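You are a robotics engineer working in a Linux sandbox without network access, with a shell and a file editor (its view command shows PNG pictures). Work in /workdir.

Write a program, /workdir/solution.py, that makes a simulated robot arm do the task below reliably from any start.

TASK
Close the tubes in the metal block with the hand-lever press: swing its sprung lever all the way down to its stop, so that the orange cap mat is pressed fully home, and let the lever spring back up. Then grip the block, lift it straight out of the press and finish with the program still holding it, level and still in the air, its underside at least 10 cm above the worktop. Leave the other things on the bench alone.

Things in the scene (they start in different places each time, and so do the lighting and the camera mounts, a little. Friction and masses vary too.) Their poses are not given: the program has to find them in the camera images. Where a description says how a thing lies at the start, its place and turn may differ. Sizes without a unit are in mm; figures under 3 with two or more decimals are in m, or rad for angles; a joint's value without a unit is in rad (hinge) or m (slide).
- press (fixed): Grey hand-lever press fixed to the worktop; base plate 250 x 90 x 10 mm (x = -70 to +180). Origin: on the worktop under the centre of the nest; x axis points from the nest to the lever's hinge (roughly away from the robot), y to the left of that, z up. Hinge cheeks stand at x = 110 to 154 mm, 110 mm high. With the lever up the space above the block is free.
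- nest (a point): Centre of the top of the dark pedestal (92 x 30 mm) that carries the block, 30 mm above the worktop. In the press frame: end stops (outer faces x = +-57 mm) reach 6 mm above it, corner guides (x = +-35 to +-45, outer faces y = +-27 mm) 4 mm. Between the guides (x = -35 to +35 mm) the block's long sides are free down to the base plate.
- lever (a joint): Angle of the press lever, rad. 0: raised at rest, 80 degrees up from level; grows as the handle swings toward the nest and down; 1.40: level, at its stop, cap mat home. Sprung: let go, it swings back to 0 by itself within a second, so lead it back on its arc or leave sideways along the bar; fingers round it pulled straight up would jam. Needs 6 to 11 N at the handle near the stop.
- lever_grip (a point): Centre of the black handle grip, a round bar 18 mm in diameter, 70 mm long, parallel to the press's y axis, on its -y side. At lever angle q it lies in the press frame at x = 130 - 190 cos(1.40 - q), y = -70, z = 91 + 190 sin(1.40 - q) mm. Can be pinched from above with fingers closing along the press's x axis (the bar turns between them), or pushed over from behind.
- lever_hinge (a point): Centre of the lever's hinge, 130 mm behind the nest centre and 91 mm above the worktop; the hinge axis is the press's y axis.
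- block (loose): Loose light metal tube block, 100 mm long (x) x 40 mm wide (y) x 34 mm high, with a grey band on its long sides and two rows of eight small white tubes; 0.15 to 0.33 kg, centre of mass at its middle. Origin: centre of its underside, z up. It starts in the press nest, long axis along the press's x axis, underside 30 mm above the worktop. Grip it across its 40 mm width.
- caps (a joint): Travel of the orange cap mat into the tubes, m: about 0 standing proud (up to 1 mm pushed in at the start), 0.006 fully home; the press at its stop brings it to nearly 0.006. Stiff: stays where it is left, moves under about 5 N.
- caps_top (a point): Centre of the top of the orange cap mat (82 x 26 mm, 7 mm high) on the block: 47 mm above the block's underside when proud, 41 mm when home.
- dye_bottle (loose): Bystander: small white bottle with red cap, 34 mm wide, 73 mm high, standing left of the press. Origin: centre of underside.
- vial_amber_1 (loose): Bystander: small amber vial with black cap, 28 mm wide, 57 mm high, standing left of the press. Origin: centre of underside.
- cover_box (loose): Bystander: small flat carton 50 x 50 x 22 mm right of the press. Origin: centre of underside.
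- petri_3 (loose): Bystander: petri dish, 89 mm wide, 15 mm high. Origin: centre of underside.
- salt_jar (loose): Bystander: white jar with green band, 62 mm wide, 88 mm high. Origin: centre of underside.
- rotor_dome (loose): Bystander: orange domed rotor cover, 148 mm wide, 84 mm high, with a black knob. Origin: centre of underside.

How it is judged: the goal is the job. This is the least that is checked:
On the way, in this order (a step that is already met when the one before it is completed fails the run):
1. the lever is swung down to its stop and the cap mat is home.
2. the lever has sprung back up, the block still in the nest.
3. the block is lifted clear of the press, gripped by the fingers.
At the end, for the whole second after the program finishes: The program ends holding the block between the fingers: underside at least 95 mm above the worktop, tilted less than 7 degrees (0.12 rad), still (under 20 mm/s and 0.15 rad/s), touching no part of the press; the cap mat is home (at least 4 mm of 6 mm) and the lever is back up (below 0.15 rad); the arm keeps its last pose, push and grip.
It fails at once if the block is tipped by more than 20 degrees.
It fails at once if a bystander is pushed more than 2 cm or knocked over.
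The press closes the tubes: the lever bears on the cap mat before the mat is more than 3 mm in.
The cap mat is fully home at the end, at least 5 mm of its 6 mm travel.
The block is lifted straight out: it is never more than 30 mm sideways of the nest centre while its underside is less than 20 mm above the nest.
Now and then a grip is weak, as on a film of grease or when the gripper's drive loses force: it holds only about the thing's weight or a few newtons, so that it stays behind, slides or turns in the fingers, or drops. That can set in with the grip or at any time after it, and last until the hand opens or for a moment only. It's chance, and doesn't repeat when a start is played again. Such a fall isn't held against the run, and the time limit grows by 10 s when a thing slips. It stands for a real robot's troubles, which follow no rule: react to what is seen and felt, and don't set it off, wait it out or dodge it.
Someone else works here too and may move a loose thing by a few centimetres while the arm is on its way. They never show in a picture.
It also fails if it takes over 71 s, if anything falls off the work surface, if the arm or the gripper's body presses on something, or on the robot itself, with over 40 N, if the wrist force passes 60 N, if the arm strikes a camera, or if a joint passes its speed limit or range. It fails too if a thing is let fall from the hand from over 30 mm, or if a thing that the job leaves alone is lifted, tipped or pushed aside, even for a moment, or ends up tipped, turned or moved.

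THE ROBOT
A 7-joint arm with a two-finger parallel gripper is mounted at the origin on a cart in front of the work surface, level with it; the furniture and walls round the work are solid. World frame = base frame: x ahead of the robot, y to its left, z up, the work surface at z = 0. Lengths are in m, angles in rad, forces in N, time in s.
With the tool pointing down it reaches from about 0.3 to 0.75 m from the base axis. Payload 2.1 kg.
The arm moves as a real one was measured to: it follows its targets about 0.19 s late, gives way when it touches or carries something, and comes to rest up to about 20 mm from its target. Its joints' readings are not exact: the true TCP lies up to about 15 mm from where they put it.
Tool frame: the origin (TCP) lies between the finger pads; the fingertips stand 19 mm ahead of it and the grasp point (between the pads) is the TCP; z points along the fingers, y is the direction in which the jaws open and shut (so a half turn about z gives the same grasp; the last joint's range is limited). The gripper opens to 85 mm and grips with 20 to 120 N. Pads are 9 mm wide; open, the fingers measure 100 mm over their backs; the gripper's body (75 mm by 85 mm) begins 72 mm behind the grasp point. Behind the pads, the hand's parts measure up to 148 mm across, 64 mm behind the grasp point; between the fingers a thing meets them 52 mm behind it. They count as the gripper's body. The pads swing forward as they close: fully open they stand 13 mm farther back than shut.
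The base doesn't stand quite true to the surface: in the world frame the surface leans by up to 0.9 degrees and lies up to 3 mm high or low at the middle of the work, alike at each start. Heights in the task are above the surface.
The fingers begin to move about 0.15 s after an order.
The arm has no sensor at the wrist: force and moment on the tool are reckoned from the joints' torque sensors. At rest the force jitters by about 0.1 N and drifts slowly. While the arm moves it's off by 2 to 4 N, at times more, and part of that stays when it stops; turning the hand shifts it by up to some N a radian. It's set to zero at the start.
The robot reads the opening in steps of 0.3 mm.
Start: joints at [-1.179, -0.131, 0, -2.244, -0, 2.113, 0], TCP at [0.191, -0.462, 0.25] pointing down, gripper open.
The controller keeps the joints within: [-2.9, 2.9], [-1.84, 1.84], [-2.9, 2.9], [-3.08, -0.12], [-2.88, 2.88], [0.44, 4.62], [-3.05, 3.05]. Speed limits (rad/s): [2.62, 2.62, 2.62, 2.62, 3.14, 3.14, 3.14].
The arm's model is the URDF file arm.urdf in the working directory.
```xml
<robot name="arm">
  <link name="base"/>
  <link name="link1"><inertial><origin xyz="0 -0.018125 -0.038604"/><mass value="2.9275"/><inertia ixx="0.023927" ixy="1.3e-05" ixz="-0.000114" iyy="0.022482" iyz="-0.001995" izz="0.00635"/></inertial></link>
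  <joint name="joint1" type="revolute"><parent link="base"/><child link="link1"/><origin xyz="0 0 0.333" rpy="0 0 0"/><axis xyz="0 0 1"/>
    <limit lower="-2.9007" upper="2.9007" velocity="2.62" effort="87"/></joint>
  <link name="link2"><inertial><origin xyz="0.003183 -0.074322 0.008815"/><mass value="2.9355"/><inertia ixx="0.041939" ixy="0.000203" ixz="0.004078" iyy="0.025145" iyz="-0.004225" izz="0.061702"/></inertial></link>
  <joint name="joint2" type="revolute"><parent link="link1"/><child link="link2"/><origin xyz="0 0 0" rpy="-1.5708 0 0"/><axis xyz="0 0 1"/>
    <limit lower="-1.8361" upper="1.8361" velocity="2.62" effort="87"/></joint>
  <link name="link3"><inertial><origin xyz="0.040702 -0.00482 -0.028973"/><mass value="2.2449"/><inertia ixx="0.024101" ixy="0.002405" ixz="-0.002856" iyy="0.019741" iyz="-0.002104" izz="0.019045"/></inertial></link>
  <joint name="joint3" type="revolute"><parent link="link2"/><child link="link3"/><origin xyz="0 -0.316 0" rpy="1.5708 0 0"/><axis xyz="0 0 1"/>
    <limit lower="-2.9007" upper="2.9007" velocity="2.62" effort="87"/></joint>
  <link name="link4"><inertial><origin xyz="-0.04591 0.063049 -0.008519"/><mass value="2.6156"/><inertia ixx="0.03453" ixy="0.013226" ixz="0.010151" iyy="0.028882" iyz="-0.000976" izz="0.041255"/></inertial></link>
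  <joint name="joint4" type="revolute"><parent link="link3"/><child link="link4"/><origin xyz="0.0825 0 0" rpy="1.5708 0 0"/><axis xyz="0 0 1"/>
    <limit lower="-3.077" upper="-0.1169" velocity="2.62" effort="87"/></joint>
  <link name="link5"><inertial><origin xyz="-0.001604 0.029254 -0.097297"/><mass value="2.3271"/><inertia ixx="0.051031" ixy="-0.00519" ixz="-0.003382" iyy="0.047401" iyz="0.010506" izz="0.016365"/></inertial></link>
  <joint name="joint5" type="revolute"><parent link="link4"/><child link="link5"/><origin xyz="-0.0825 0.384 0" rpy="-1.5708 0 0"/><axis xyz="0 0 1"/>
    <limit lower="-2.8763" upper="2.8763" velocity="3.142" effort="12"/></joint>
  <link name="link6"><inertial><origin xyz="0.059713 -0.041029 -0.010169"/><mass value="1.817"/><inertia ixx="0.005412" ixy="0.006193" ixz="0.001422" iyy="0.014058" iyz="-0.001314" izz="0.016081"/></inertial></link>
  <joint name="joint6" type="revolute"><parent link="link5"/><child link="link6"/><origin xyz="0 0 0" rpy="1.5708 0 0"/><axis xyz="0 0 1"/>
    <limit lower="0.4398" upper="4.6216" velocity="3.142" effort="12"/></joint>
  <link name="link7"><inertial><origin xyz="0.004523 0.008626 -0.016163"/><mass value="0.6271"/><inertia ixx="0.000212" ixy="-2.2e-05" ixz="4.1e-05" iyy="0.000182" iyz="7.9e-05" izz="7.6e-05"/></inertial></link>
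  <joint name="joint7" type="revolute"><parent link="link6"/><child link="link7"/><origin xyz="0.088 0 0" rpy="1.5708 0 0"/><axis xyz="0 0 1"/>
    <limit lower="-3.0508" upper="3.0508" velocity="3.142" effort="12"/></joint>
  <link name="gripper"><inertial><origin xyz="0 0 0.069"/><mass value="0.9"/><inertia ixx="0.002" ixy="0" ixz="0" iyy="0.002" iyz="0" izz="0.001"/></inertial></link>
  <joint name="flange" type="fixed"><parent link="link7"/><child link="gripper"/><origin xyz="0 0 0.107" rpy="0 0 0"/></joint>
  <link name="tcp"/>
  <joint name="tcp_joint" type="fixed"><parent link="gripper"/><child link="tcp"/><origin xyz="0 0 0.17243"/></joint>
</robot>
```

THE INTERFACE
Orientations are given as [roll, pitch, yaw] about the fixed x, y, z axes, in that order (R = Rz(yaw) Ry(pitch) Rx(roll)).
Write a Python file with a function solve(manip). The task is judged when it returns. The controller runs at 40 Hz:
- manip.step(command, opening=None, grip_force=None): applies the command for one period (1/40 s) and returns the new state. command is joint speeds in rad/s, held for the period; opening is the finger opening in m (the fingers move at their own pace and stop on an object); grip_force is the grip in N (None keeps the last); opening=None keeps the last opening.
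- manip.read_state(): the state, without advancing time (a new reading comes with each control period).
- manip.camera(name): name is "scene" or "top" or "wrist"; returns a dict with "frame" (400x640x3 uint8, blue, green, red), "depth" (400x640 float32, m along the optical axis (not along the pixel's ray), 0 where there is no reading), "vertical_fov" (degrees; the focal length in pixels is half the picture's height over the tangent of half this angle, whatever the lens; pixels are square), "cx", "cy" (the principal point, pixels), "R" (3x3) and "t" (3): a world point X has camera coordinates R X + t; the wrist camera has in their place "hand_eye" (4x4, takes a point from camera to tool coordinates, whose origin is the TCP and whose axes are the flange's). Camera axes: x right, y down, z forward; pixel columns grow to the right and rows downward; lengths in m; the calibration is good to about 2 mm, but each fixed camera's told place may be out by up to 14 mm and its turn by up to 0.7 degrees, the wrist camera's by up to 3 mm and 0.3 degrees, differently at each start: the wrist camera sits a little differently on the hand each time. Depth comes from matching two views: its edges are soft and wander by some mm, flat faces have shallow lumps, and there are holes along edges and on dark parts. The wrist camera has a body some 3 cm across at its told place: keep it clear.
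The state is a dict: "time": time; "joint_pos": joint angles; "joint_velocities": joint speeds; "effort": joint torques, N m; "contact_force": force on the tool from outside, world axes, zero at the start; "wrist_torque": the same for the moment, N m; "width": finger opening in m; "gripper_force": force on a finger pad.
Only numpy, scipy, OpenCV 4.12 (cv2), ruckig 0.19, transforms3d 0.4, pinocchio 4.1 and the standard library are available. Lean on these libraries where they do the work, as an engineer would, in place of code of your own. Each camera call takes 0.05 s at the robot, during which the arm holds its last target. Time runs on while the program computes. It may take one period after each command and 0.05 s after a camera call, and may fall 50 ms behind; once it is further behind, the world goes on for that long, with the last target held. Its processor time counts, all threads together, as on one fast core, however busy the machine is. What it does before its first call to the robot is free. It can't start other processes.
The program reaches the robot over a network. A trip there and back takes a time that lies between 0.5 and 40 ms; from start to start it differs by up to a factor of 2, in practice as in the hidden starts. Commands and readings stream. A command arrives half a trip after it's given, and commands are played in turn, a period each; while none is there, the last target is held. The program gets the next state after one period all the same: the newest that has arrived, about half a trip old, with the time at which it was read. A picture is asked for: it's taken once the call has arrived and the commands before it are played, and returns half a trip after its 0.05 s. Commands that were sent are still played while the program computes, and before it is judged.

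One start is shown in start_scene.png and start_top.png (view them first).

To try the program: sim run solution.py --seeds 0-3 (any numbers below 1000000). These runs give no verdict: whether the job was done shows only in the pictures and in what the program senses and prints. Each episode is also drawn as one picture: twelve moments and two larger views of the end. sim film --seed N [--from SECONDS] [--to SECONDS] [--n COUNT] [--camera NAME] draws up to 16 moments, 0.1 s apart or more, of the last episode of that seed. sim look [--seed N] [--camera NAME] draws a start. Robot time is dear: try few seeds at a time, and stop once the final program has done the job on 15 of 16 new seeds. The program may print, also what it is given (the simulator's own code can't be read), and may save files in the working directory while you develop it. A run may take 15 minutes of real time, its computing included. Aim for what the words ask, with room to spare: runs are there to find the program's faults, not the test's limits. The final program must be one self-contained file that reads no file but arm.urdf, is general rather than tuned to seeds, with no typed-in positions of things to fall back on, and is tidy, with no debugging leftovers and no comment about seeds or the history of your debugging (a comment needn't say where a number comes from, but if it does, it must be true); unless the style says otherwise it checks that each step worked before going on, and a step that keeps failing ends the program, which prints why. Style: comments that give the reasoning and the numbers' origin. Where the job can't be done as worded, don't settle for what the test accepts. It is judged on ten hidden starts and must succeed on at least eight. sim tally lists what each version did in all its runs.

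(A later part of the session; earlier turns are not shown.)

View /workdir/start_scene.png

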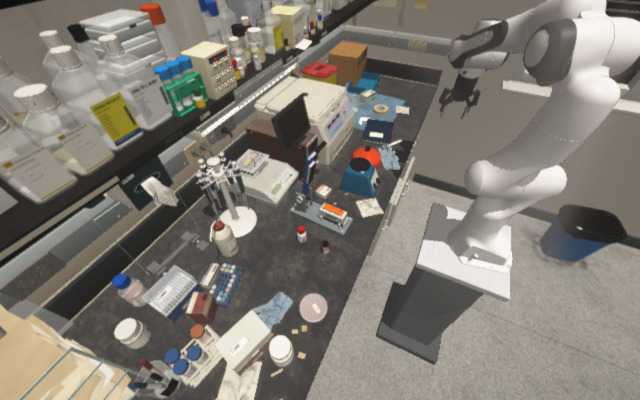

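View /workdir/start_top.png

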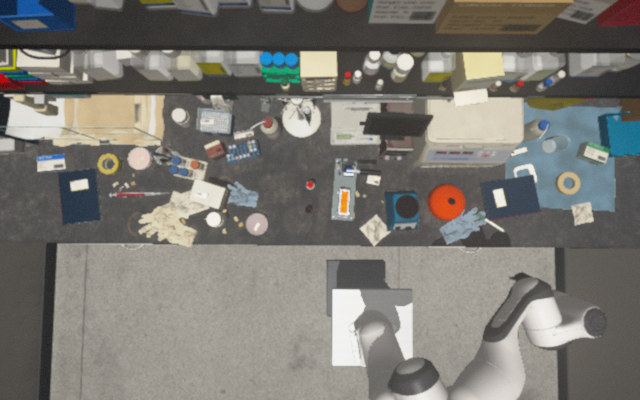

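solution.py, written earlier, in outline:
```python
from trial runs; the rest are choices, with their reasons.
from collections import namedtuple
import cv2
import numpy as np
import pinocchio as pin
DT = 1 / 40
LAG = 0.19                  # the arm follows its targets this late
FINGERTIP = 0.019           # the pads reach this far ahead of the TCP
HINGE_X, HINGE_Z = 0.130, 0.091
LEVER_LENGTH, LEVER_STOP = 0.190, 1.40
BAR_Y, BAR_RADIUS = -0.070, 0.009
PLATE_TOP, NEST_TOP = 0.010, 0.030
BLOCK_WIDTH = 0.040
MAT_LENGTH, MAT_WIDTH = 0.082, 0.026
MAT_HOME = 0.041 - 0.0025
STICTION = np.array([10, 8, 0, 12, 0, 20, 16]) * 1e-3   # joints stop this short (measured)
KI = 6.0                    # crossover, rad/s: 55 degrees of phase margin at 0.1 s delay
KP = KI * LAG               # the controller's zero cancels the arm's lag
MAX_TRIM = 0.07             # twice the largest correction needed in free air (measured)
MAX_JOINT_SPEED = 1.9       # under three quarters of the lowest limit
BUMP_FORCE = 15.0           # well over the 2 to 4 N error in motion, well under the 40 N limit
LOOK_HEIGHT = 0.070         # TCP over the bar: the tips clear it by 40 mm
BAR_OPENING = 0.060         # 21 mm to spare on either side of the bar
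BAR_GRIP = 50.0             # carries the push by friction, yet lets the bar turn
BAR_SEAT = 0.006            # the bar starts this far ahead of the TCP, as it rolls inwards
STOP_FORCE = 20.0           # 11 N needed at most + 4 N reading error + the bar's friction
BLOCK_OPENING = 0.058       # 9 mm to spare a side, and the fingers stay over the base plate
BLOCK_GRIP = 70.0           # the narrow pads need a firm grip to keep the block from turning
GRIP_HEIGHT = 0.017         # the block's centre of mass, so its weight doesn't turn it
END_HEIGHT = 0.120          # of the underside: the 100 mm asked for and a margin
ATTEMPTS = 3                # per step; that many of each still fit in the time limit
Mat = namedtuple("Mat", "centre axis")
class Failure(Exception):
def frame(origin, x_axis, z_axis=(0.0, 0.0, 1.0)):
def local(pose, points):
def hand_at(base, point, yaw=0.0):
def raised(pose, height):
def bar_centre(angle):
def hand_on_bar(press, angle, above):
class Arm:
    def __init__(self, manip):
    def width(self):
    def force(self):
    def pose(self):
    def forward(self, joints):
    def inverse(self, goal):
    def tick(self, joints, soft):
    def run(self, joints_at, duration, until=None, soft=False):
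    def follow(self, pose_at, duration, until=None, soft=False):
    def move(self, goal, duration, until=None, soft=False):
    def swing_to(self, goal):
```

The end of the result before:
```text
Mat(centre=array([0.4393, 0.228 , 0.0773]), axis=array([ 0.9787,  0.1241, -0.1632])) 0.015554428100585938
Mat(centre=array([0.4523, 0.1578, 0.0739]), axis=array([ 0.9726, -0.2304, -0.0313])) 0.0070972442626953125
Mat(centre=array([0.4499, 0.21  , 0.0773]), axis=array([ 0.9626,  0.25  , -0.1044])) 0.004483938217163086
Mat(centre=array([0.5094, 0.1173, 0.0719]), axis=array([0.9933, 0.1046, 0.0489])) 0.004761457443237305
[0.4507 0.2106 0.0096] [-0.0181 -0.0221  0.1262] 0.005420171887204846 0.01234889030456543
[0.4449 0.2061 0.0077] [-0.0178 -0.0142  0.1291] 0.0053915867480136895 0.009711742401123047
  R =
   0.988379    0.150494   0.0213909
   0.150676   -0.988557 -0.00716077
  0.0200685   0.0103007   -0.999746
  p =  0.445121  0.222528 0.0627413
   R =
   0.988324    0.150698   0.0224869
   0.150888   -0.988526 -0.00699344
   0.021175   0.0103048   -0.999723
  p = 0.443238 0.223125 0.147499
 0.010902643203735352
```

```bash
cd /workdir; cat solution.py dev/rec.py > dev/run.py; sim run dev/run.py --seeds 0
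```

```text
seed 0: stopped at 29.10 s: the program stopped with an error, or used up its computing time (29.1 s)
  peaks (forces smoothed over 0.04 s; joint_speed as a share of its limit): {'wrist_N': 30.93, 'joint_speed': 0.42}
  printed:
    Traceback (most recent call last):
      File "/workdir/dev/run.py", line 598, in solve
        _pk.dump((r.log,r.pics),open('/workdir/dev/log_%d.pkl'%k,'wb'))
        ~~~~~~~~^^^^^^^^^^^^^^^^^^^^^^^^^^^^^^^^^^^^^^^^^^^^^^^^^^^^^^^
    OSError: [Errno 27] File too large
      3.0 s  press found, mat 5.4 mm proud
     11.1 s  handle +1.3 mm from level under 25.3 N
     16.5 s  lever up, mat 0.2 mm proud
     29.0 s  holding the block 121 mm above the worktop
    log 26290
seed 0 drawn, picture: /workdir/pics/film_6_0.png
1 run
```

View /workdir/pics/film_6_0.png

```bash
cd /workdir; ls -la dev/log*; rm dev/log*; cat > dev/rec.py <<'E'

import pickle as _pk
class _Rec:
    def __init__(s,m): s.m=m; s.log=[]; s.pics=[]; s.st=None
    def step(s,v,opening=None,grip_force=None):
        s.st=s.m.step(v,opening,grip_force); s.log.append((np.array(v),opening,grip_force,s.st)); return s.st
    def read_state(s):
        s.st=s.m.read_state()
        if s.pics: s.pics[-1][2]=s.st
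        return s.st
    def camera(s,n):
        c=s.m.camera(n); s.pics.append([n,c,s.st]); return c
_solve=solve
def solve(manip):
    r=_Rec(manip)
    try: _solve(r)
    finally:
        k=int(abs(r.pics[0][1]['t'][0])*1e7)%100000
        print('log',k)
        _pk.dump((r.log,len(r.pics)),open('/workdir/dev/L/%d.pkl'%k,'wb'))
        for i,p in enumerate(r.pics): _pk.dump(p,open('/workdir/dev/L/%d_%d.pkl'%(k,i),'wb'))
E
mkdir -p dev/L
cat > dev/an.py <<'E'
import sys,pickle; sys.path.insert(0,'.')
from solution import *
np.set_printoptions(linewidth=200,suppress=True,precision=1,floatmode='fixed')
k=sys.argv[1]; t0,t1,st=float(sys.argv[2]),float(sys.argv[3]),int(sys.argv[4])
log,n=pickle.load(open(f'dev/L/{k}.pkl','rb')); pics=[pickle.load(open(f'dev/L/{k}_{i}.pkl','rb')) for i in range(n)]
class M:
    def read_state(s): return pics[i][2]
    def camera(s,n): return pics[i][1]
i=1;a=Arm(M());press,_=survey_press(a.look())
c=pics[0][2]['joint_pos']+np.cumsum([l[0] for l in log],0)/40
out=[]
for j in range(0,len(log),st):
    s=log[j][3]; T=a.forward(s['joint_pos'])
    out.append((s['time'],f"p{local(press,T.translation)*1e3} tilt{(press.rotation.T@T.rotation[:,2])[:2]*57.3} cmd{local(press,a.forward(c[j]).translation)*1e3} F{s['contact_force']@press.rotation} w{s['width']*1e3:.1f} g{s['gripper_force']:.0f}"))
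for i in range(1,n):
    v=a.look(); b=bar_in_hand(v); m=mat_in_hand(v); tx=f'   PIC {i} bar {b and round(b*1e3,1)} mat {m if m is None else m*1e3}'
    try:
        g,e=sight_block(a); tx+=f' miss {local(g,v.hand.translation)*1e3} rot {pin.log3(g.rotation.T@v.hand.rotation)*57.3}'
    except Failure as f: pass
    out.append((pics[i][2]['time'],tx))
for t,x in sorted(out):
    if t0<=t<=t1: print('%.2f'%t,x)
E
cat solution.py dev/rec.py > dev/run.py; sim run dev/run.py --seeds 1 | tee dev/o.txt; python3 dev/an.py $(grep -oP 'log \K\d+' dev/o.txt) 2 60 6
```

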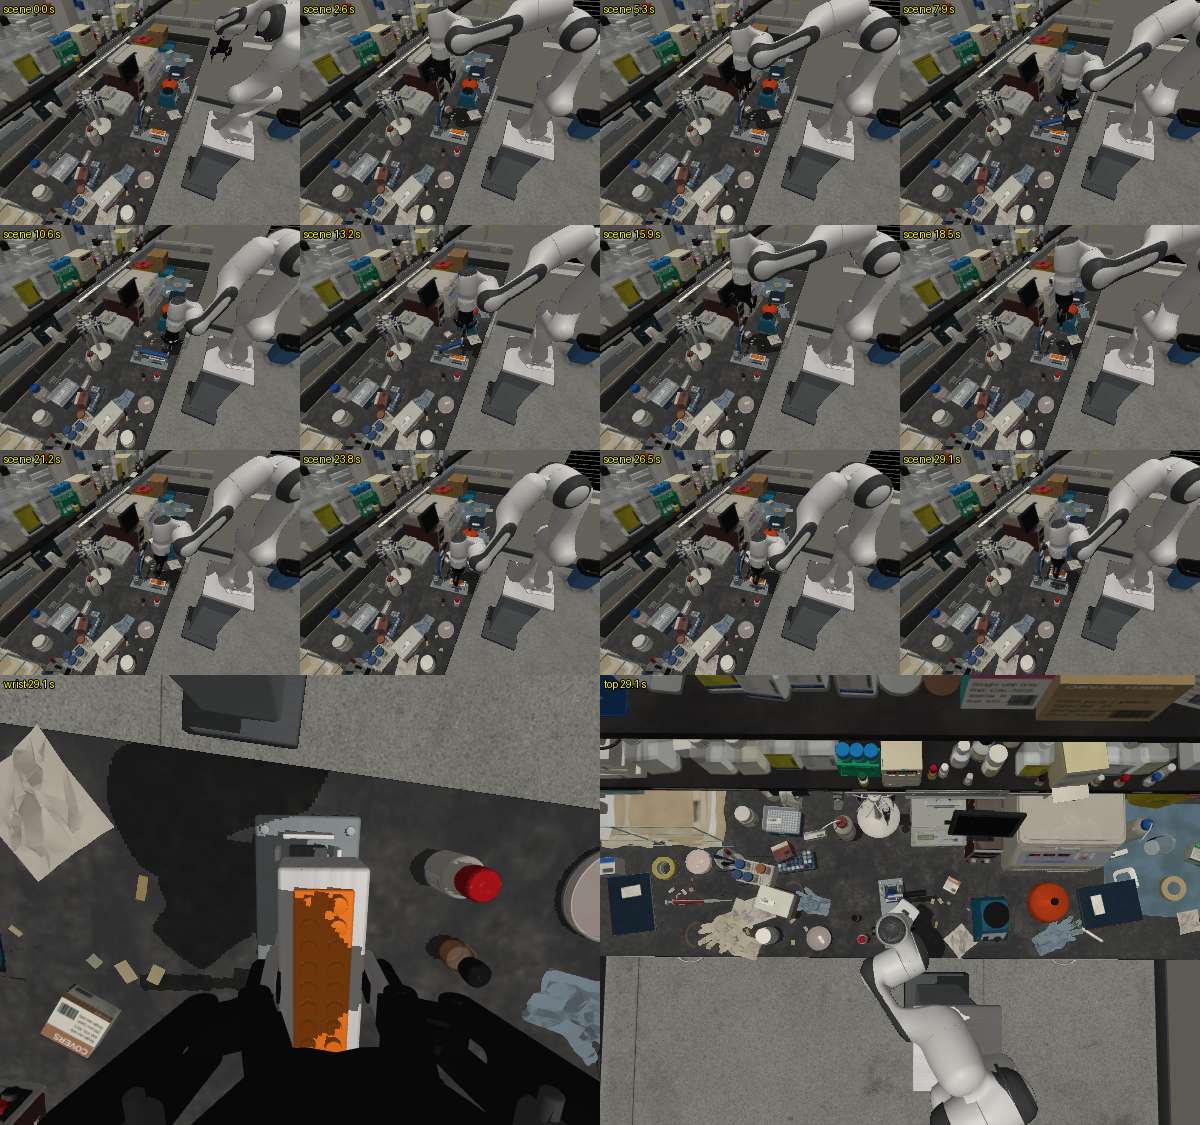

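```text
-rw-r--r-- 1 agent agent 67108864 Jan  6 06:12 dev/log_26290.pkl
seed 1: ran (30.81 s, 0.07 s of it while the program computed)
  peaks (forces smoothed over 0.04 s; joint_speed as a share of its limit): {'wrist_N': 28.68, 'joint_speed': 0.44}
  printed:
      3.0 s  press found, mat 5.8 mm proud
     11.5 s  handle +0.9 mm from level under 21.3 N
     16.9 s  lever up, mat 0.2 mm proud
     29.3 s  holding the block 120 mm above the worktop
    log 22711
seed 1 drawn, picture: /workdir/pics/film_7_1.png
1 run
2.02 p[  80.6 -108.1  330.1] tilt[-0.9  1.3] cmd[ 84.5 -77.6 336.6] F[3.2 1.4 0.3] w60.0 g0
2.17 p[ 85.4 -75.5 334.8] tilt[-0.9  1.2] cmd[ 87.4 -57.3 337.5] F[ 0.5  1.3 -1.5] w60.0 g0
2.33 p[ 87.7 -56.6 336.0] tilt[-1.0  1.2] cmd[ 88.5 -48.4 339.5] F[-0.5  1.2 -0.6] w60.0 g0
2.48 p[ 89.4 -47.5 336.7] tilt[-1.0  1.2] cmd[ 87.8 -44.0 341.5] F[-0.0  1.4 -1.4] w60.0 g0
2.62 p[ 89.8 -44.8 338.2] tilt[-0.9  1.2] cmd[ 87.2 -37.0 341.7] F[ 0.5  1.4 -0.6] w60.0 g0
2.77 p[ 89.9 -40.5 338.8] tilt[-0.9  1.2] cmd[ 86.7 -33.3 341.3] F[-0.6  1.0 -0.5] w60.0 g0
2.92 p[ 89.8 -35.3 338.9] tilt[-0.9  1.2] cmd[ 86.7 -36.6 341.4] F[-0.8  0.9 -1.2] w60.0 g0
3.00    PIC 1 bar None mat None miss [  88.7   35.3 -286.7] rot [ 0.5 -1.4 90.7]
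3.12 p[ 89.8 -36.2 338.9] tilt[-0.9  1.2] cmd[ 86.9 -37.1 339.8] F[ 0.7  1.6 -0.5] w60.0 g0
3.27 p[ 89.9 -37.0 338.7] tilt[-0.9  1.2] cmd[ 90.6 -44.2 327.2] F[0.8 1.1 0.5] w60.0 g0
3.42 p[ 90.2 -40.2 334.2] tilt[-1.2  1.2] cmd[ 93.1 -53.6 316.7] F[ 0.4  3.5 -0.0] w60.0 g0
3.58 p[ 93.6 -49.5 323.3] tilt[-0.7  1.1] cmd[ 91.8 -53.4 307.4] F[2.0 1.5 1.8] w60.0 g0
3.73 p[ 93.8 -53.8 311.2] tilt[-0.7  0.7] cmd[ 93.1 -57.7 299.6] F[ 1.4  2.1 -1.0] w60.0 g0
3.88 p[ 94.5 -55.3 302.7] tilt[-0.4  0.4] cmd[ 96.3 -70.6 289.5] F[-0.2  1.9  0.9] w60.0 g0
4.03 p[ 96.1 -64.3 294.7] tilt[-0.0  0.2] cmd[ 96.9 -74.0 282.1] F[-1.8  1.6 -0.6] w60.0 g0
4.17 p[ 96.5 -73.1 286.4] tilt[-0.3  0.2] cmd[ 98.1 -64.2 284.6] F[0.6 0.2 0.4] w60.0 g0
4.33 p[ 97.9 -69.0 284.0] tilt[-0.2  0.2] cmd[ 97.1 -64.9 288.0] F[-1.5  1.8 -0.1] w60.0 g0
4.47 p[ 98.7 -64.4 284.4] tilt[-0.0  0.1] cmd[ 95.3 -74.8 287.3] F[-0.4 -0.4 -0.8] w60.0 g0
4.62 p[ 98.6 -69.1 284.3] tilt[-0.1 -0.0] cmd[ 94.5 -74.7 287.1] F[0.0 0.2 0.6] w60.0 g0
4.78 p[ 98.4 -73.4 284.3] tilt[-0.1 -0.1] cmd[ 94.0 -67.1 287.1] F[0.9 1.7 0.9] w60.0 g0
4.92 p[ 98.6 -70.7 284.6] tilt[-0.0 -0.0] cmd[ 93.2 -66.9 286.6] F[-0.5  0.1 -0.6] w60.0 g0
5.08 p[ 98.6 -68.4 284.9] tilt[-0.0  0.0] cmd[ 92.3 -71.0 285.7] F[0.4 0.7 0.4] w60.0 g0
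5.22 p[ 98.1 -69.0 284.4] tilt[-0.0 -0.0] cmd[ 92.1 -71.8 285.6] F[1.9 2.2 1.5] w60.0 g0
5.38 p[ 97.8 -70.0 284.0] tilt[-0.0 -0.0] cmd[ 92.2 -71.7 285.8] F[0.8 1.6 1.5] w60.0 g0
5.53 p[ 97.7 -70.2 284.1] tilt[-0.0 -0.0] cmd[ 92.2 -71.7 285.8] F[0.5 1.1 1.6] w43.0 g0
5.67 p[ 97.7 -70.2 284.3] tilt[ 0.0 -0.0] cmd[ 92.2 -71.7 285.8] F[1.6 2.0 0.9] w20.4 g2
5.83 p[ 98.7 -70.2 284.8] tilt[ 0.3 -0.0] cmd[ 92.2 -71.7 285.8] F[1.2 0.3 0.2] w14.8 g52
5.97 p[ 98.7 -70.2 284.7] tilt[ 0.3 -0.0] cmd[ 92.1 -71.7 286.7] F[0.4 0.7 1.2] w14.8 g52
6.11    PIC 2 bar 6.8 mat None miss [ 102.5   71.6 -233.3] rot [ 0.4  0.3 90.0]
6.18 p[ 98.8 -70.2 284.8] tilt[ 0.3 -0.0] cmd[ 91.1 -71.9 294.6] F[ 0.1  0.9 -0.5] w14.8 g52
6.36    PIC 3 bar 6.9 mat None miss [ 102.0   71.6 -233.3] rot [ 0.5  0.5 90.0]
6.38 p[ 98.2 -70.2 284.8] tilt[ 0.5 -0.0] cmd[ 86.8 -71.9 293.9] F[ 0.2  1.2 -3.2] w14.8 g52
6.53 p[ 96.4 -70.1 284.5] tilt[ 0.7 -0.0] cmd[ 79.2 -71.8 291.8] F[ 4.2  1.0 -4.0] w14.8 g52
6.61    PIC 4 bar 6.9 mat None miss [ 100.8   71.7 -232.1] rot [ 0.5  0.4 90.1]
6.73 p[ 92.2 -69.9 283.8] tilt[ 1.2 -0.0] cmd[ 68.1 -71.8 288.3] F[ 4.3  0.8 -3.9] w14.8 g52
6.86    PIC 5 bar 6.8 mat None miss [  91.1   72.7 -232.5] rot [ 1.7  1.7 90.7]
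6.93 p[ 85.6 -69.6 282.4] tilt[ 2.0 -0.0] cmd[ 53.6 -71.7 282.5] F[ 8.0  1.0 -3.3] w14.8 g52
7.11    PIC 6 bar 6.8 mat None miss [  83.9   71.8 -229.3] rot [ 2.3  2.3 89.7]
7.13 p[ 76.5 -69.2 280.0] tilt[ 2.9 -0.0] cmd[ 36.6 -71.6 274.0] F[6.3 1.3 0.6] w14.8 g52
7.28 p[ 67.1 -68.8 277.4] tilt[ 3.6 -0.0] cmd[ 18.2 -71.5 262.3] F[ 6.7  1.6 -0.0] w14.8 g52
7.37    PIC 7 bar 7.2 mat None miss [  68.9   71.9 -224.8] rot [ 3.0  3.1 89.9]
7.49 p[ 48.1 -68.1 270.5] tilt[ 4.0 -0.0] cmd[ -0.4 -71.4 247.3] F[6.8 3.6 4.8] w14.8 g51
7.62    PIC 8 bar 8.2 mat None miss [  96.0   72.4 -195.2] rot [-9.5 -9.0 90.2]
7.69 p[ 28.0 -67.2 260.6] tilt[ 4.3 -0.0] cmd[-17.8 -71.2 229.4] F[6.0 3.6 4.8] w14.8 g50
7.87    PIC 9 bar 9.3 mat None miss [  27.0   72.8 -198.9] rot [ 1.2  1.5 91.2]
7.89 p[  7.3 -66.1 245.4] tilt[4.3 0.0] cmd[-32.8 -71.1 209.4] F[ 2.8  2.2 10.1] w14.8 g51
8.04 p[ -8.0 -65.2 230.0] tilt[4.0 0.1] cmd[-45.1 -70.9 187.5] F[ 0.3  2.7 11.7] w14.8 g52
8.12    PIC 10 bar 7.5 mat None
8.24 p[-26.4 -63.8 205.8] tilt[3.4 0.1] cmd[-56.1 -70.5 161.1] F[-1.4  4.9 10.9] w14.8 g54
8.37    PIC 11 bar 5.7 mat None
8.44 p[-40.5 -62.4 180.3] tilt[3.1 0.2] cmd[-62.0 -70.4 142.6] F[1.1 6.4 8.2] w14.8 g56
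8.62    PIC 12 bar 4.2 mat None
8.64 p[-48.4 -61.4 160.8] tilt[3.0 0.3] cmd[-65.3 -70.2 126.9] F[-1.8  6.2  9.3] w14.8 g57
8.79 p[-52.3 -60.7 148.2] tilt[2.9 0.3] cmd[-67.0 -70.2 114.6] F[-1.4  8.4 10.9] w14.8 g58
8.88    PIC 13 bar 3.2 mat None
9.00 p[-55.8 -60.0 133.6] tilt[2.6 0.4] cmd[-67.6 -70.1 105.9] F[-1.4  7.5 10.0] w14.8 g59
9.12    PIC 14 bar 2.4 mat None
9.20 p[-57.5 -59.6 123.9] tilt[2.4 0.4] cmd[-67.8 -70.1 100.7] F[-1.1  7.6 11.5] w14.8 g60
9.38    PIC 15 bar 2.0 mat None
9.40 p[-58.3 -59.3 118.2] tilt[2.3 0.4] cmd[-67.8 -70.0  98.4] F[-2.9  8.1  9.4] w14.8 g60
9.55 p[-58.5 -59.2 116.1] tilt[2.2 0.4] cmd[-67.8 -70.0  98.0] F[-1.4  7.8 10.9] w14.8 g60
9.62    PIC 16 bar 1.9 mat None
9.75 p[-58.6 -59.2 115.6] tilt[2.2 0.4] cmd[-67.8 -70.0  97.8] F[-1.5  7.9 12.0] w14.8 g60
9.88    PIC 17 bar 1.9 mat None
9.95 p[-58.6 -59.2 115.6] tilt[2.2 0.4] cmd[-67.8 -70.0  96.7] F[-2.1  7.7 11.6] w14.8 g60
10.13    PIC 18 bar 1.9 mat None
10.16 p[-58.6 -59.2 114.8] tilt[2.2 0.4] cmd[-67.8 -70.0  93.9] F[-1.8  6.2 12.4] w14.8 g60
10.31 p[-58.8 -59.1 113.1] tilt[2.3 0.4] cmd[-67.8 -70.0  89.3] F[-1.4  7.4 10.4] w14.8 g60
10.38    PIC 19 bar 1.8 mat None
10.51 p[-59.3 -58.9 108.2] tilt[2.3 0.4] cmd[-67.8 -69.9  82.9] F[-1.2  8.5 11.3] w14.8 g61
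10.63    PIC 20 bar 1.5 mat None
10.71 p[-59.7 -58.6 101.7] tilt[2.2 0.5] cmd[-67.8 -69.9  75.3] F[-3.7  6.7 12.8] w14.8 g62
10.88    PIC 21 bar 1.2 mat None
10.91 p[-59.9 -58.3  95.5] tilt[2.3 0.5] cmd[-67.8 -69.8  67.1] F[-4.7  7.8 11.7] w14.8 g62
11.06 p[-60.0 -58.1  92.7] tilt[2.3 0.5] cmd[-67.8 -69.8  63.0] F[-5.9  7.9 23.0] w14.8 g64
11.21 p[-60.0 -58.1  92.7] tilt[2.3 0.5] cmd[-67.8 -69.8  63.0] F[-6.3  7.4 22.7] w14.8 g64
11.36 p[-60.0 -58.1  92.7] tilt[2.3 0.5] cmd[-67.8 -69.8  63.0] F[-6.3  7.2 22.5] w14.8 g64
11.53    PIC 22 bar 0.7 mat None
11.59    PIC 23 bar 0.6 mat None
11.62 p[-60.0 -58.1  92.7] tilt[2.3 0.5] cmd[-67.8 -69.8  63.2] F[-6.3  7.2 22.7] w14.8 g64
11.77 p[-59.9 -58.1  92.7] tilt[2.3 0.5] cmd[-73.5 -69.2  74.3] F[-5.8  7.3 20.3] w14.8 g64
11.92 p[-60.0 -58.1  93.0] tilt[2.3 0.5] cmd[-67.6 -67.6  94.5] F[-1.5  5.5  9.8] w14.8 g62
12.07 p[-59.8 -58.2  95.6] tilt[2.1 0.5] cmd[-63.7 -66.9 104.6] F[-2.6  3.5  8.0] w14.8 g62
12.22 p[-59.6 -58.6 102.7] tilt[1.8 0.4] cmd[-63.5 -66.9 105.1] F[-1.6  5.9  4.9] w14.8 g62
12.37 p[-59.4 -58.8 105.2] tilt[1.7 0.4] cmd[-61.8 -66.7 108.8] F[-1.6  4.0  4.7] w14.8 g62
12.52 p[-59.4 -58.8 105.8] tilt[1.6 0.4] cmd[-61.7 -65.9 115.5] F[-1.9  4.9  6.0] w14.8 g62
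12.67 p[-59.1 -59.0 109.1] tilt[1.4 0.4] cmd[-61.0 -64.5 127.3] F[-0.8  5.4  4.9] w14.8 g62
12.82 p[-58.2 -59.4 117.3] tilt[1.0 0.3] cmd[-58.6 -62.4 144.1] F[ 2.4  2.5 -0.2] w14.8 g61
12.97 p[-56.2 -60.1 130.0] tilt[0.7 0.2] cmd[-53.6 -62.4 165.2] F[ 2.4  1.8 -2.1] w14.8 g61
13.12 p[-51.9 -61.0 147.5] tilt[0.4 0.1] cmd[-44.5 -62.3 189.1] F[ 1.8  0.6 -3.3] w14.8 g59
13.27 p[-43.9 -62.2 170.6] tilt[0.4 0.0] cmd[-32.5 -62.1 208.3] F[ 3.2 -0.1 -2.7] w14.8 g58
13.42 p[-32.4 -63.4 194.0] tilt[ 0.5 -0.1] cmd[-15.1 -61.8 229.1] F[ 4.8  0.4 -4.1] w14.8 g56
13.57 p[-18.4 -64.6 215.3] tilt[ 0.7 -0.2] cmd[  5.3 -61.5 248.5] F[ 3.9 -1.9 -6.7] w14.8 g54
13.72 p[ -2.1 -65.8 234.2] tilt[ 0.6 -0.2] cmd[ 26.3 -61.2 263.4] F[ 2.3 -0.4 -7.4] w14.8 g53
13.87 p[ 15.0 -66.9 249.7] tilt[ 0.2 -0.3] cmd[ 45.7 -60.9 273.9] F[ 1.2 -1.3 -6.1] w14.8 g52
14.02 p[ 31.9 -67.8 261.9] tilt[-0.2 -0.4] cmd[ 61.7 -60.7 280.6] F[-0.5 -1.7 -2.4] w14.8 g51
14.17 p[ 47.1 -68.4 270.8] tilt[-0.4 -0.4] cmd[ 73.0 -60.5 284.3] F[-0.6 -1.2 -0.4] w14.8 g50
14.32 p[ 59.2 -68.9 276.7] tilt[-0.5 -0.5] cmd[ 79.6 -60.4 286.2] F[-2.4 -2.0 -1.9] w14.8 g49
14.47 p[ 67.5 -69.2 280.1] tilt[-0.5 -0.5] cmd[ 82.1 -60.4 286.8] F[-1.9 -2.4 -0.8] w14.8 g49
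14.62 p[ 71.9 -69.4 281.7] tilt[-0.6 -0.5] cmd[ 82.4 -60.4 286.9] F[-2.1 -1.7  0.6] w14.8 g49
14.77 p[ 72.9 -69.4 282.1] tilt[-0.6 -0.5] cmd[ 82.4 -60.4 286.9] F[-2.4 -2.4  1.2] w14.8 g49
14.92 p[ 73.0 -69.4 282.1] tilt[-0.6 -0.5] cmd[ 82.4 -60.4 286.9] F[-2.1 -2.0  0.9] w14.8 g49
15.07 p[ 76.0 -68.1 284.5] tilt[-0.3 -0.5] cmd[ 82.4 -60.4 286.9] F[ 1.8 -1.3 -1.0] w32.1 g1
15.22 p[ 79.3 -65.5 286.1] tilt[-0.0 -0.5] cmd[ 82.4 -60.4 286.9] F[ 2.3 -0.1 -2.2] w54.4 g1
15.37 p[ 79.6 -64.0 285.6] tilt[-0.1 -0.5] cmd[ 82.4 -60.4 286.9] F[1.0 0.2 0.3] w60.0 g0
15.52 p[ 79.6 -63.5 285.6] tilt[-0.1 -0.5] cmd[ 89.0 -64.6 283.9] F[ 0.6 -0.3 -0.3] w60.0 g0
15.67 p[ 81.7 -64.0 285.3] tilt[-0.0 -0.5] cmd[ 98.1 -70.4 293.0] F[-0.2  1.2  0.7] w60.0 g0
15.82 p[ 91.1 -68.2 289.7] tilt[ 0.7 -0.5] cmd[ 96.5 -70.2 317.4] F[-0.4  3.3 -2.2] w60.0 g0
15.97 p[ 95.4 -71.6 305.7] tilt[ 0.7 -0.3] cmd[ 90.2 -64.9 336.1] F[-0.3 -0.7 -0.3] w60.0 g0
16.12 p[ 94.6 -70.7 327.0] tilt[ 0.0 -0.0] cmd[ 95.9 -64.7 339.7] F[ 1.8  0.4 -1.4] w60.0 g0
16.27 p[ 97.8 -70.1 338.5] tilt[ 0.5 -0.0] cmd[ 93.9 -64.8 339.2] F[-0.0  3.0 -0.3] w60.0 g0
16.42 p[ 94.8 -69.7 339.3] tilt[-0.3 -0.0] cmd[ 97.8 -65.5 346.3] F[ 0.3 -0.3  0.9] w60.0 g0
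16.57 p[ 97.4 -69.9 342.4] tilt[-0.1 -0.0] cmd[ 98.4 -65.6 351.4] F[-0.5  0.3 -1.3] w60.0 g0
16.72 p[ 99.6 -70.0 347.5] tilt[ 0.2 -0.0] cmd[ 94.0 -65.4 348.6] F[-0.8  0.4  1.0] w60.0 g0
16.87 p[ 98.3 -70.0 347.8] tilt[-0.1 -0.0] cmd[ 94.3 -65.3 347.7] F[ 1.0  2.0 -0.4] w60.0 g0
16.92    PIC 24 bar None mat None miss [  98.9   69.2 -301.9] rot [ 0.2  0.0 90.0]
17.07 p[ 98.3 -70.0 347.6] tilt[-0.1 -0.0] cmd[ 92.0 -65.0 348.7] F[ 0.2  1.3 -0.3] w60.0 g0
17.22 p[ 98.2 -70.0 347.6] tilt[-0.1 -0.0] cmd[ 84.1 -62.5 345.0] F[0.6 2.6 0.3] w58.0 g0
17.37 p[ 96.0 -68.9 344.9] tilt[-0.5  0.0] cmd[ 79.0 -57.3 349.9] F[ 3.2  0.7 -0.4] w58.0 g0
17.52 p[ 91.0 -64.5 345.2] tilt[-0.5  0.0] cmd[ 69.2 -51.3 354.9] F[ 1.6 -0.2 -0.4] w58.0 g0
17.67 p[ 82.7 -57.7 351.1] tilt[0.5 0.0] cmd[ 48.3 -45.3 348.1] F[ 3.3  1.7 -0.0] w58.0 g0
17.82 p[ 63.3 -51.1 351.4] tilt[0.0 0.0] cmd[ 37.5 -36.5 342.9] F[ 3.2  1.5 -0.7] w58.0 g0
17.97 p[ 48.3 -43.0 346.7] tilt[-0.1  0.1] cmd[ 25.5 -25.8 346.6] F[ 3.1  2.1 -1.1] w58.0 g0
18.12 p[ 36.0 -32.0 344.9] tilt[-0.2  0.1] cmd[  5.5 -18.5 351.3] F[4.8 0.4 0.1] w58.0 g0
18.27 p[ 20.9 -22.2 348.5] tilt[-0.0  0.1] cmd[-11.7 -13.6 349.0] F[ 3.0  4.1 -0.5] w58.0 g0
18.42 p[  2.4 -16.2 350.7] tilt[0.0 0.1] cmd[-18.1  -6.8 344.5] F[ 2.4  5.8 -0.1] w58.0 g0
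18.57 p[-11.3 -10.2 348.9] tilt[-0.0  0.1] cmd[-17.1  -1.1 344.3] F[ 2.9  3.7 -0.9] w58.0 g0
18.72 p[-15.3  -3.5 346.5] tilt[-0.0  0.1] cmd[-20.8  -2.3 347.3] F[ 3.2  3.3 -1.9] w58.0 g0
18.87 p[-15.9  -1.3 346.3] tilt[-0.1  0.1] cmd[-26.7  -4.3 349.4] F[3.6 5.0 0.6] w58.0 g0
19.02 p[-17.8  -1.6 347.5] tilt[0.1 0.1] cmd[-30.2  -3.7 347.9] F[ 3.0  5.0 -0.1] w58.0 g0
19.17 p[-21.6  -2.3 347.8] tilt[0.1 0.0] cmd[-28.2  -2.7 331.7] F[2.7 5.6 2.1] w58.0 g0
19.32 p[-25.3  -2.2 339.4] tilt[-0.5 -0.1] cmd[-21.3  -3.5 303.6] F[3.3 7.5 2.0] w58.0 g0
19.47 p[-21.2  -1.4 316.6] tilt[ 0.0 -0.1] cmd[-19.5  -6.9 271.8] F[3.3 5.7 0.4] w58.0 g0
19.62 p[-18.6  -1.6 283.1] tilt[-0.2 -0.2] cmd[-19.2  -9.9 239.1] F[3.4 5.8 1.0] w58.0 g0
19.77 p[-16.9  -4.3 247.9] tilt[-0.4 -0.1] cmd[-15.5  -5.0 205.4] F[ 4.4  5.0 -0.9] w58.0 g0
19.92 p[-14.1  -3.7 214.1] tilt[ 0.1 -0.1] cmd[-14.8  -2.1 174.9] F[2.7 5.1 0.9] w58.0 g0
20.07 p[-14.3  -2.8 182.7] tilt[-0.3 -0.1] cmd[-11.2  -1.1 159.7] F[ 2.9  6.2 -1.4] w58.0 g0
20.22 p[-11.9  -1.8 161.6] tilt[-0.5 -0.1] cmd[-11.2  -1.2 159.3] F[ 1.6  5.5 -2.0] w58.0 g0
20.37 p[ -9.7  -1.3 155.3] tilt[-0.3 -0.1] cmd[-15.7  -1.7 159.6] F[ 3.6  7.7 -1.7] w58.0 g0
20.52 p[ -9.6  -1.4 155.8] tilt[-0.2 -0.1] cmd[-18.6  -1.5 152.9] F[3.9 5.8 0.5] w58.0 g0
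20.67 p[-11.8  -1.4 152.4] tilt[-0.0 -0.1] cmd[-18.6  -1.4 150.5] F[4.1 4.2 1.4] w58.0 g0
20.82 p[-14.8  -1.5 149.1] tilt[-0.2 -0.1] cmd[-14.0  -1.1 153.5] F[ 3.2  4.9 -0.1] w58.0 g0
20.97 p[-13.8  -1.3 149.4] tilt[-0.0 -0.1] cmd[-12.8  -1.2 153.2] F[3.8 5.8 0.5] w58.0 g0
21.12 p[-13.6  -1.2 149.5] tilt[ 0.0 -0.1] cmd[-12.2  -1.2 152.6] F[4.3 5.3 0.4] w58.0 g0
21.27 p[-13.6  -1.2 149.5] tilt[ 0.0 -0.1] cmd[-11.2  -1.2 152.1] F[4.6 5.9 0.1] w58.0 g0
21.42 p[-13.5  -1.2 149.6] tilt[ 0.0 -0.1] cmd[-10.2  -1.2 151.5] F[4.3 5.9 0.8] w58.0 g0
21.57    PIC 25 bar None mat None miss [ -17.3   11.4 -100.3] rot [-0.6 -0.4  0.0]
21.62 p[-12.9  -1.1 150.1] tilt[ 0.1 -0.1] cmd[-10.1  -1.4 150.2] F[4.4 5.9 1.0] w58.0 g0
21.77 p[-12.8  -1.1 150.1] tilt[ 0.1 -0.1] cmd[ -7.3   0.4 147.4] F[4.6 5.6 1.1] w58.0 g0
21.92 p[-12.1  -0.4 149.0] tilt[ 0.0 -0.1] cmd[  2.5   6.7 139.6] F[1.5 5.9 1.1] w58.0 g0
22.07 p[ -5.0   2.9 145.1] tilt[0.7 0.0] cmd[  8.2  13.5 123.6] F[5.0 5.8 1.5] w58.0 g0
22.22 p[  0.9   8.0 132.8] tilt[0.8 0.1] cmd[  4.6  12.3 107.1] F[4.8 6.2 1.5] w58.0 g0
22.37 p[  0.3  10.3 113.5] tilt[0.0 0.1] cmd[ 11.2  10.1 109.3] F[3.9 6.8 0.9] w58.0 g0
22.52 p[  4.7   9.0 104.9] tilt[0.2 0.1] cmd[ 11.8  12.3 116.8] F[2.8 6.1 1.0] w58.0 g0
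22.67 p[ 10.5   9.1 109.0] tilt[0.8 0.3] cmd[  3.8  14.1 111.4] F[3.6 6.2 0.3] w58.0 g0
22.82 p[ 10.6   9.7 109.4] tilt[0.8 0.4] cmd[ -2.2  14.0 105.4] F[4.1 4.9 0.1] w58.0 g0
22.97 p[  6.0  10.0 106.1] tilt[0.3 0.4] cmd[ -0.2  14.0 105.8] F[ 2.6  7.1 -0.2] w58.0 g0
23.12 p[  4.0  10.1 104.6] tilt[0.1 0.4] cmd[  4.0  14.0 107.8] F[2.8 7.5 1.8] w58.0 g0
23.27 p[  4.9  10.3 104.9] tilt[0.3 0.5] cmd[  4.5  13.8 107.6] F[4.6 6.2 0.4] w58.0 g0
23.44    PIC 26 bar 42.6 mat [33.4 -0.3] miss [  1.5   1.4 -55.8] rot [-0.1  0.1  0.0]
23.47 p[  5.3  10.5 105.1] tilt[0.4 0.5] cmd[  4.3  13.4 107.2] F[4.0 6.1 0.7] w58.0 g0
23.62 p[  5.3  10.5 105.1] tilt[0.4 0.5] cmd[  3.4  13.0 104.0] F[4.1 6.3 0.7] w58.0 g0
23.77 p[  5.2  10.5 104.9] tilt[0.4 0.5] cmd[-1.2 12.5 89.8] F[3.8 6.0 0.6] w58.0 g0
23.92 p[ 2.8 10.6 98.2] tilt[0.3 0.5] cmd[-5.9 12.2 68.2] F[3.6 6.0 0.7] w58.0 g0
24.07 p[-2.3 10.7 80.0] tilt[-0.1  0.5] cmd[ 3.0 13.2 60.2] F[1.4 5.3 0.8] w58.0 g0
24.22 p[-1.5 11.5 63.5] tilt[-0.1  0.6] cmd[ 9.5 13.7 60.8] F[ 3.6  6.3 -1.3] w58.0 g0
24.37 p[ 3.0 12.2 58.1] tilt[0.1 0.6] cmd[ 8.3 13.6 56.2] F[ 2.9  8.1 -1.2] w58.0 g0
24.52 p[ 5.8 12.5 57.5] tilt[0.3 0.7] cmd[ 3.9 13.1 47.4] F[ 4.4  6.4 -0.2] w58.0 g0
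24.67 p[ 5.4 12.7 53.1] tilt[0.2 0.7] cmd[ 2.4 12.9 45.4] F[3.8 7.0 0.8] w58.0 g0
24.82 p[ 4.4 12.7 47.8] tilt[0.1 0.6] cmd[ 2.9 12.6 50.4] F[ 3.1  5.6 -0.4] w58.0 g0
24.97 p[ 4.8 12.8 47.3] tilt[0.1 0.7] cmd[ 2.3 12.3 53.4] F[ 3.7  6.1 -0.7] w58.0 g0
25.12 p[ 5.2 12.9 47.7] tilt[0.2 0.7] cmd[ 0.9 11.9 54.7] F[4.9 5.9 0.4] w58.0 g0
25.27 p[ 5.8 12.9 48.7] tilt[0.3 0.7] cmd[-0.9 11.5 54.8] F[4.0 7.3 0.9] w58.0 g0
25.42 p[ 6.2 12.9 49.5] tilt[0.4 0.7] cmd[-3.2 11.1 53.9] F[3.3 6.4 0.1] w58.0 g0
25.57 p[ 5.2 12.8 48.9] tilt[0.3 0.7] cmd[-4.0 10.8 54.2] F[ 3.8  6.6 -0.5] w58.0 g0
25.67    PIC 27 bar -13.9 mat [-23.3 -17.4] miss [1.2 1.6 0.6] rot [-0.1 -0.7  0.2]
25.77 p[ 3.9 12.7 48.5] tilt[0.2 0.7] cmd[-3.5 10.7 54.9] F[ 5.4  6.7 -0.1] w58.0 g0
25.92 p[ 4.4 12.7 49.3] tilt[0.3 0.7] cmd[-3.5 10.7 54.9] F[ 3.7  8.4 -0.3] w44.6 g0
26.07 p[ 3.8 16.7 50.8] tilt[0.4 0.9] cmd[-3.5 10.7 54.9] F[ 3.3  4.6 -3.0] w37.9 g72
26.12    PIC 28 bar -12.2 mat [-21.1 -12.9] miss [ 1.0 -3.2 -1.3] rot [ 0.2 -0.5  0.5]
26.27 p[ 3.5 15.0 50.6] tilt[0.4 0.9] cmd[-2.3 11.0 61.4] F[ 3.4  8.9 -1.1] w37.9 g73
26.38    PIC 29 bar -12.2 mat [-21.1 -15.4] miss [ 1.0 -3.2 -1.3] rot [ 0.1 -0.6  0.6]
26.48 p[ 4.1 15.0 51.8] tilt[0.5 0.9] cmd[-10.0  10.4  69.4] F[ 3.3  6.5 -3.2] w37.9 g72
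26.62    PIC 30 bar -12.2 mat [-20.9  -6.3] miss [ 1.1 -3.2 -1.3] rot [ 0.1 -0.3  0.5]
26.68 p[ 1.3 14.6 58.0] tilt[-0.1  0.8] cmd[-6.2 13.1 78.6] F[ 3.1  5.4 -3.3] w37.9 g72
26.82 p[ 3.0 14.6 66.5] tilt[0.3 0.8] cmd[-4.7 15.4 74.0] F[ 3.5  7.0 -1.6] w37.9 g72
26.88    PIC 31 bar -12.2 mat [-21.2 -16.9] miss [ 1.0 -3.2 -1.3] rot [ 0.1 -0.6  0.6]
27.02 p[ 3.1 16.2 68.5] tilt[0.5 0.8] cmd[-5.9 14.6 69.5] F[ 4.5  7.2 -2.5] w37.9 g72
27.12    PIC 32 bar -12.3 mat [-21.1 -15.5] miss [ 1.0 -3.2 -1.3] rot [ 0.1 -0.6  0.6]
27.23 p[ 0.2 15.5 66.4] tilt[0.2 0.8] cmd[ 0.8 15.1 78.4] F[ 3.3  5.3 -3.4] w37.9 g72
27.38    PIC 33 bar -12.2 mat [-21.0  -9.8] miss [ 1.1 -3.1 -1.3] rot [ 0.1 -0.4  0.7]
27.43 p[ 3.4 15.1 69.1] tilt[0.5 0.8] cmd[ 2.1 16.4 95.8] F[ 4.0  6.7 -1.9] w37.9 g72
27.57 p[ 6.3 15.4 77.9] tilt[0.5 0.8] cmd[  0.4  16.0 114.9] F[ 3.6  6.6 -2.4] w37.9 g72
27.63    PIC 34 bar -12.3 mat [-21.1 -14.6] miss [ 1.0 -3.2 -1.3] rot [ 0.1 -0.6  0.6]
27.78 p[  8.0  14.9 100.5] tilt[0.8 0.8] cmd[  0.9  15.9 121.2] F[ 2.5  6.6 -1.7] w37.9 g72
27.88    PIC 35 bar -12.3 mat [-21.2 -15.0]
27.98 p[  6.8  14.3 113.5] tilt[0.9 0.7] cmd[ -4.1  15.3 128.0] F[ 4.2  6.7 -2.4] w37.9 g72
28.13    PIC 36 bar -12.3 mat [-21.1 -14.4]
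28.18 p[  1.9  13.6 118.7] tilt[0.0 0.7] cmd[ -1.0  15.2 146.8] F[ 4.9  6.9 -4.1] w37.9 g72
28.33 p[  3.0  13.5 128.8] tilt[0.3 0.7] cmd[ -1.3  14.8 153.4] F[ 3.0  5.3 -2.9] w37.9 g72
28.38    PIC 37 bar -12.1 mat [-21.0 -10.8]
28.53 p[  3.9  13.2 142.6] tilt[0.6 0.8] cmd[ -4.1  14.6 141.4] F[ 2.2  6.9 -3.0] w37.9 g72
28.63    PIC 38 bar -12.1 mat [-21.0 -12.9]
28.73 p[  1.6  13.1 139.4] tilt[0.1 0.7] cmd[ -2.3  14.7 141.2] F[ 4.2  6.8 -3.0] w37.9 g72
28.89    PIC 39 bar -12.1 mat [-21.1 -13.3]
28.94 p[  0.4  13.0 136.4] tilt[-0.2  0.7] cmd[  0.8  14.8 147.0] F[ 4.3  7.9 -3.9] w37.9 g72
29.09 p[  0.8  13.0 136.6] tilt[-0.2  0.7] cmd[  2.3  14.9 149.0] F[ 5.0  8.2 -3.8] w37.9 g72
29.14    PIC 40 bar -12.2 mat [-21.1 -18.4]
29.29 p[  2.5  13.2 138.2] tilt[0.0 0.7] cmd[  2.3  14.9 149.2] F[ 2.4  7.3 -1.9] w37.9 g72
29.39    PIC 41 bar -11.8 mat [-21.1 -14.7]
29.44    PIC 42 bar -12.4 mat [-21.1 -14.0]
```

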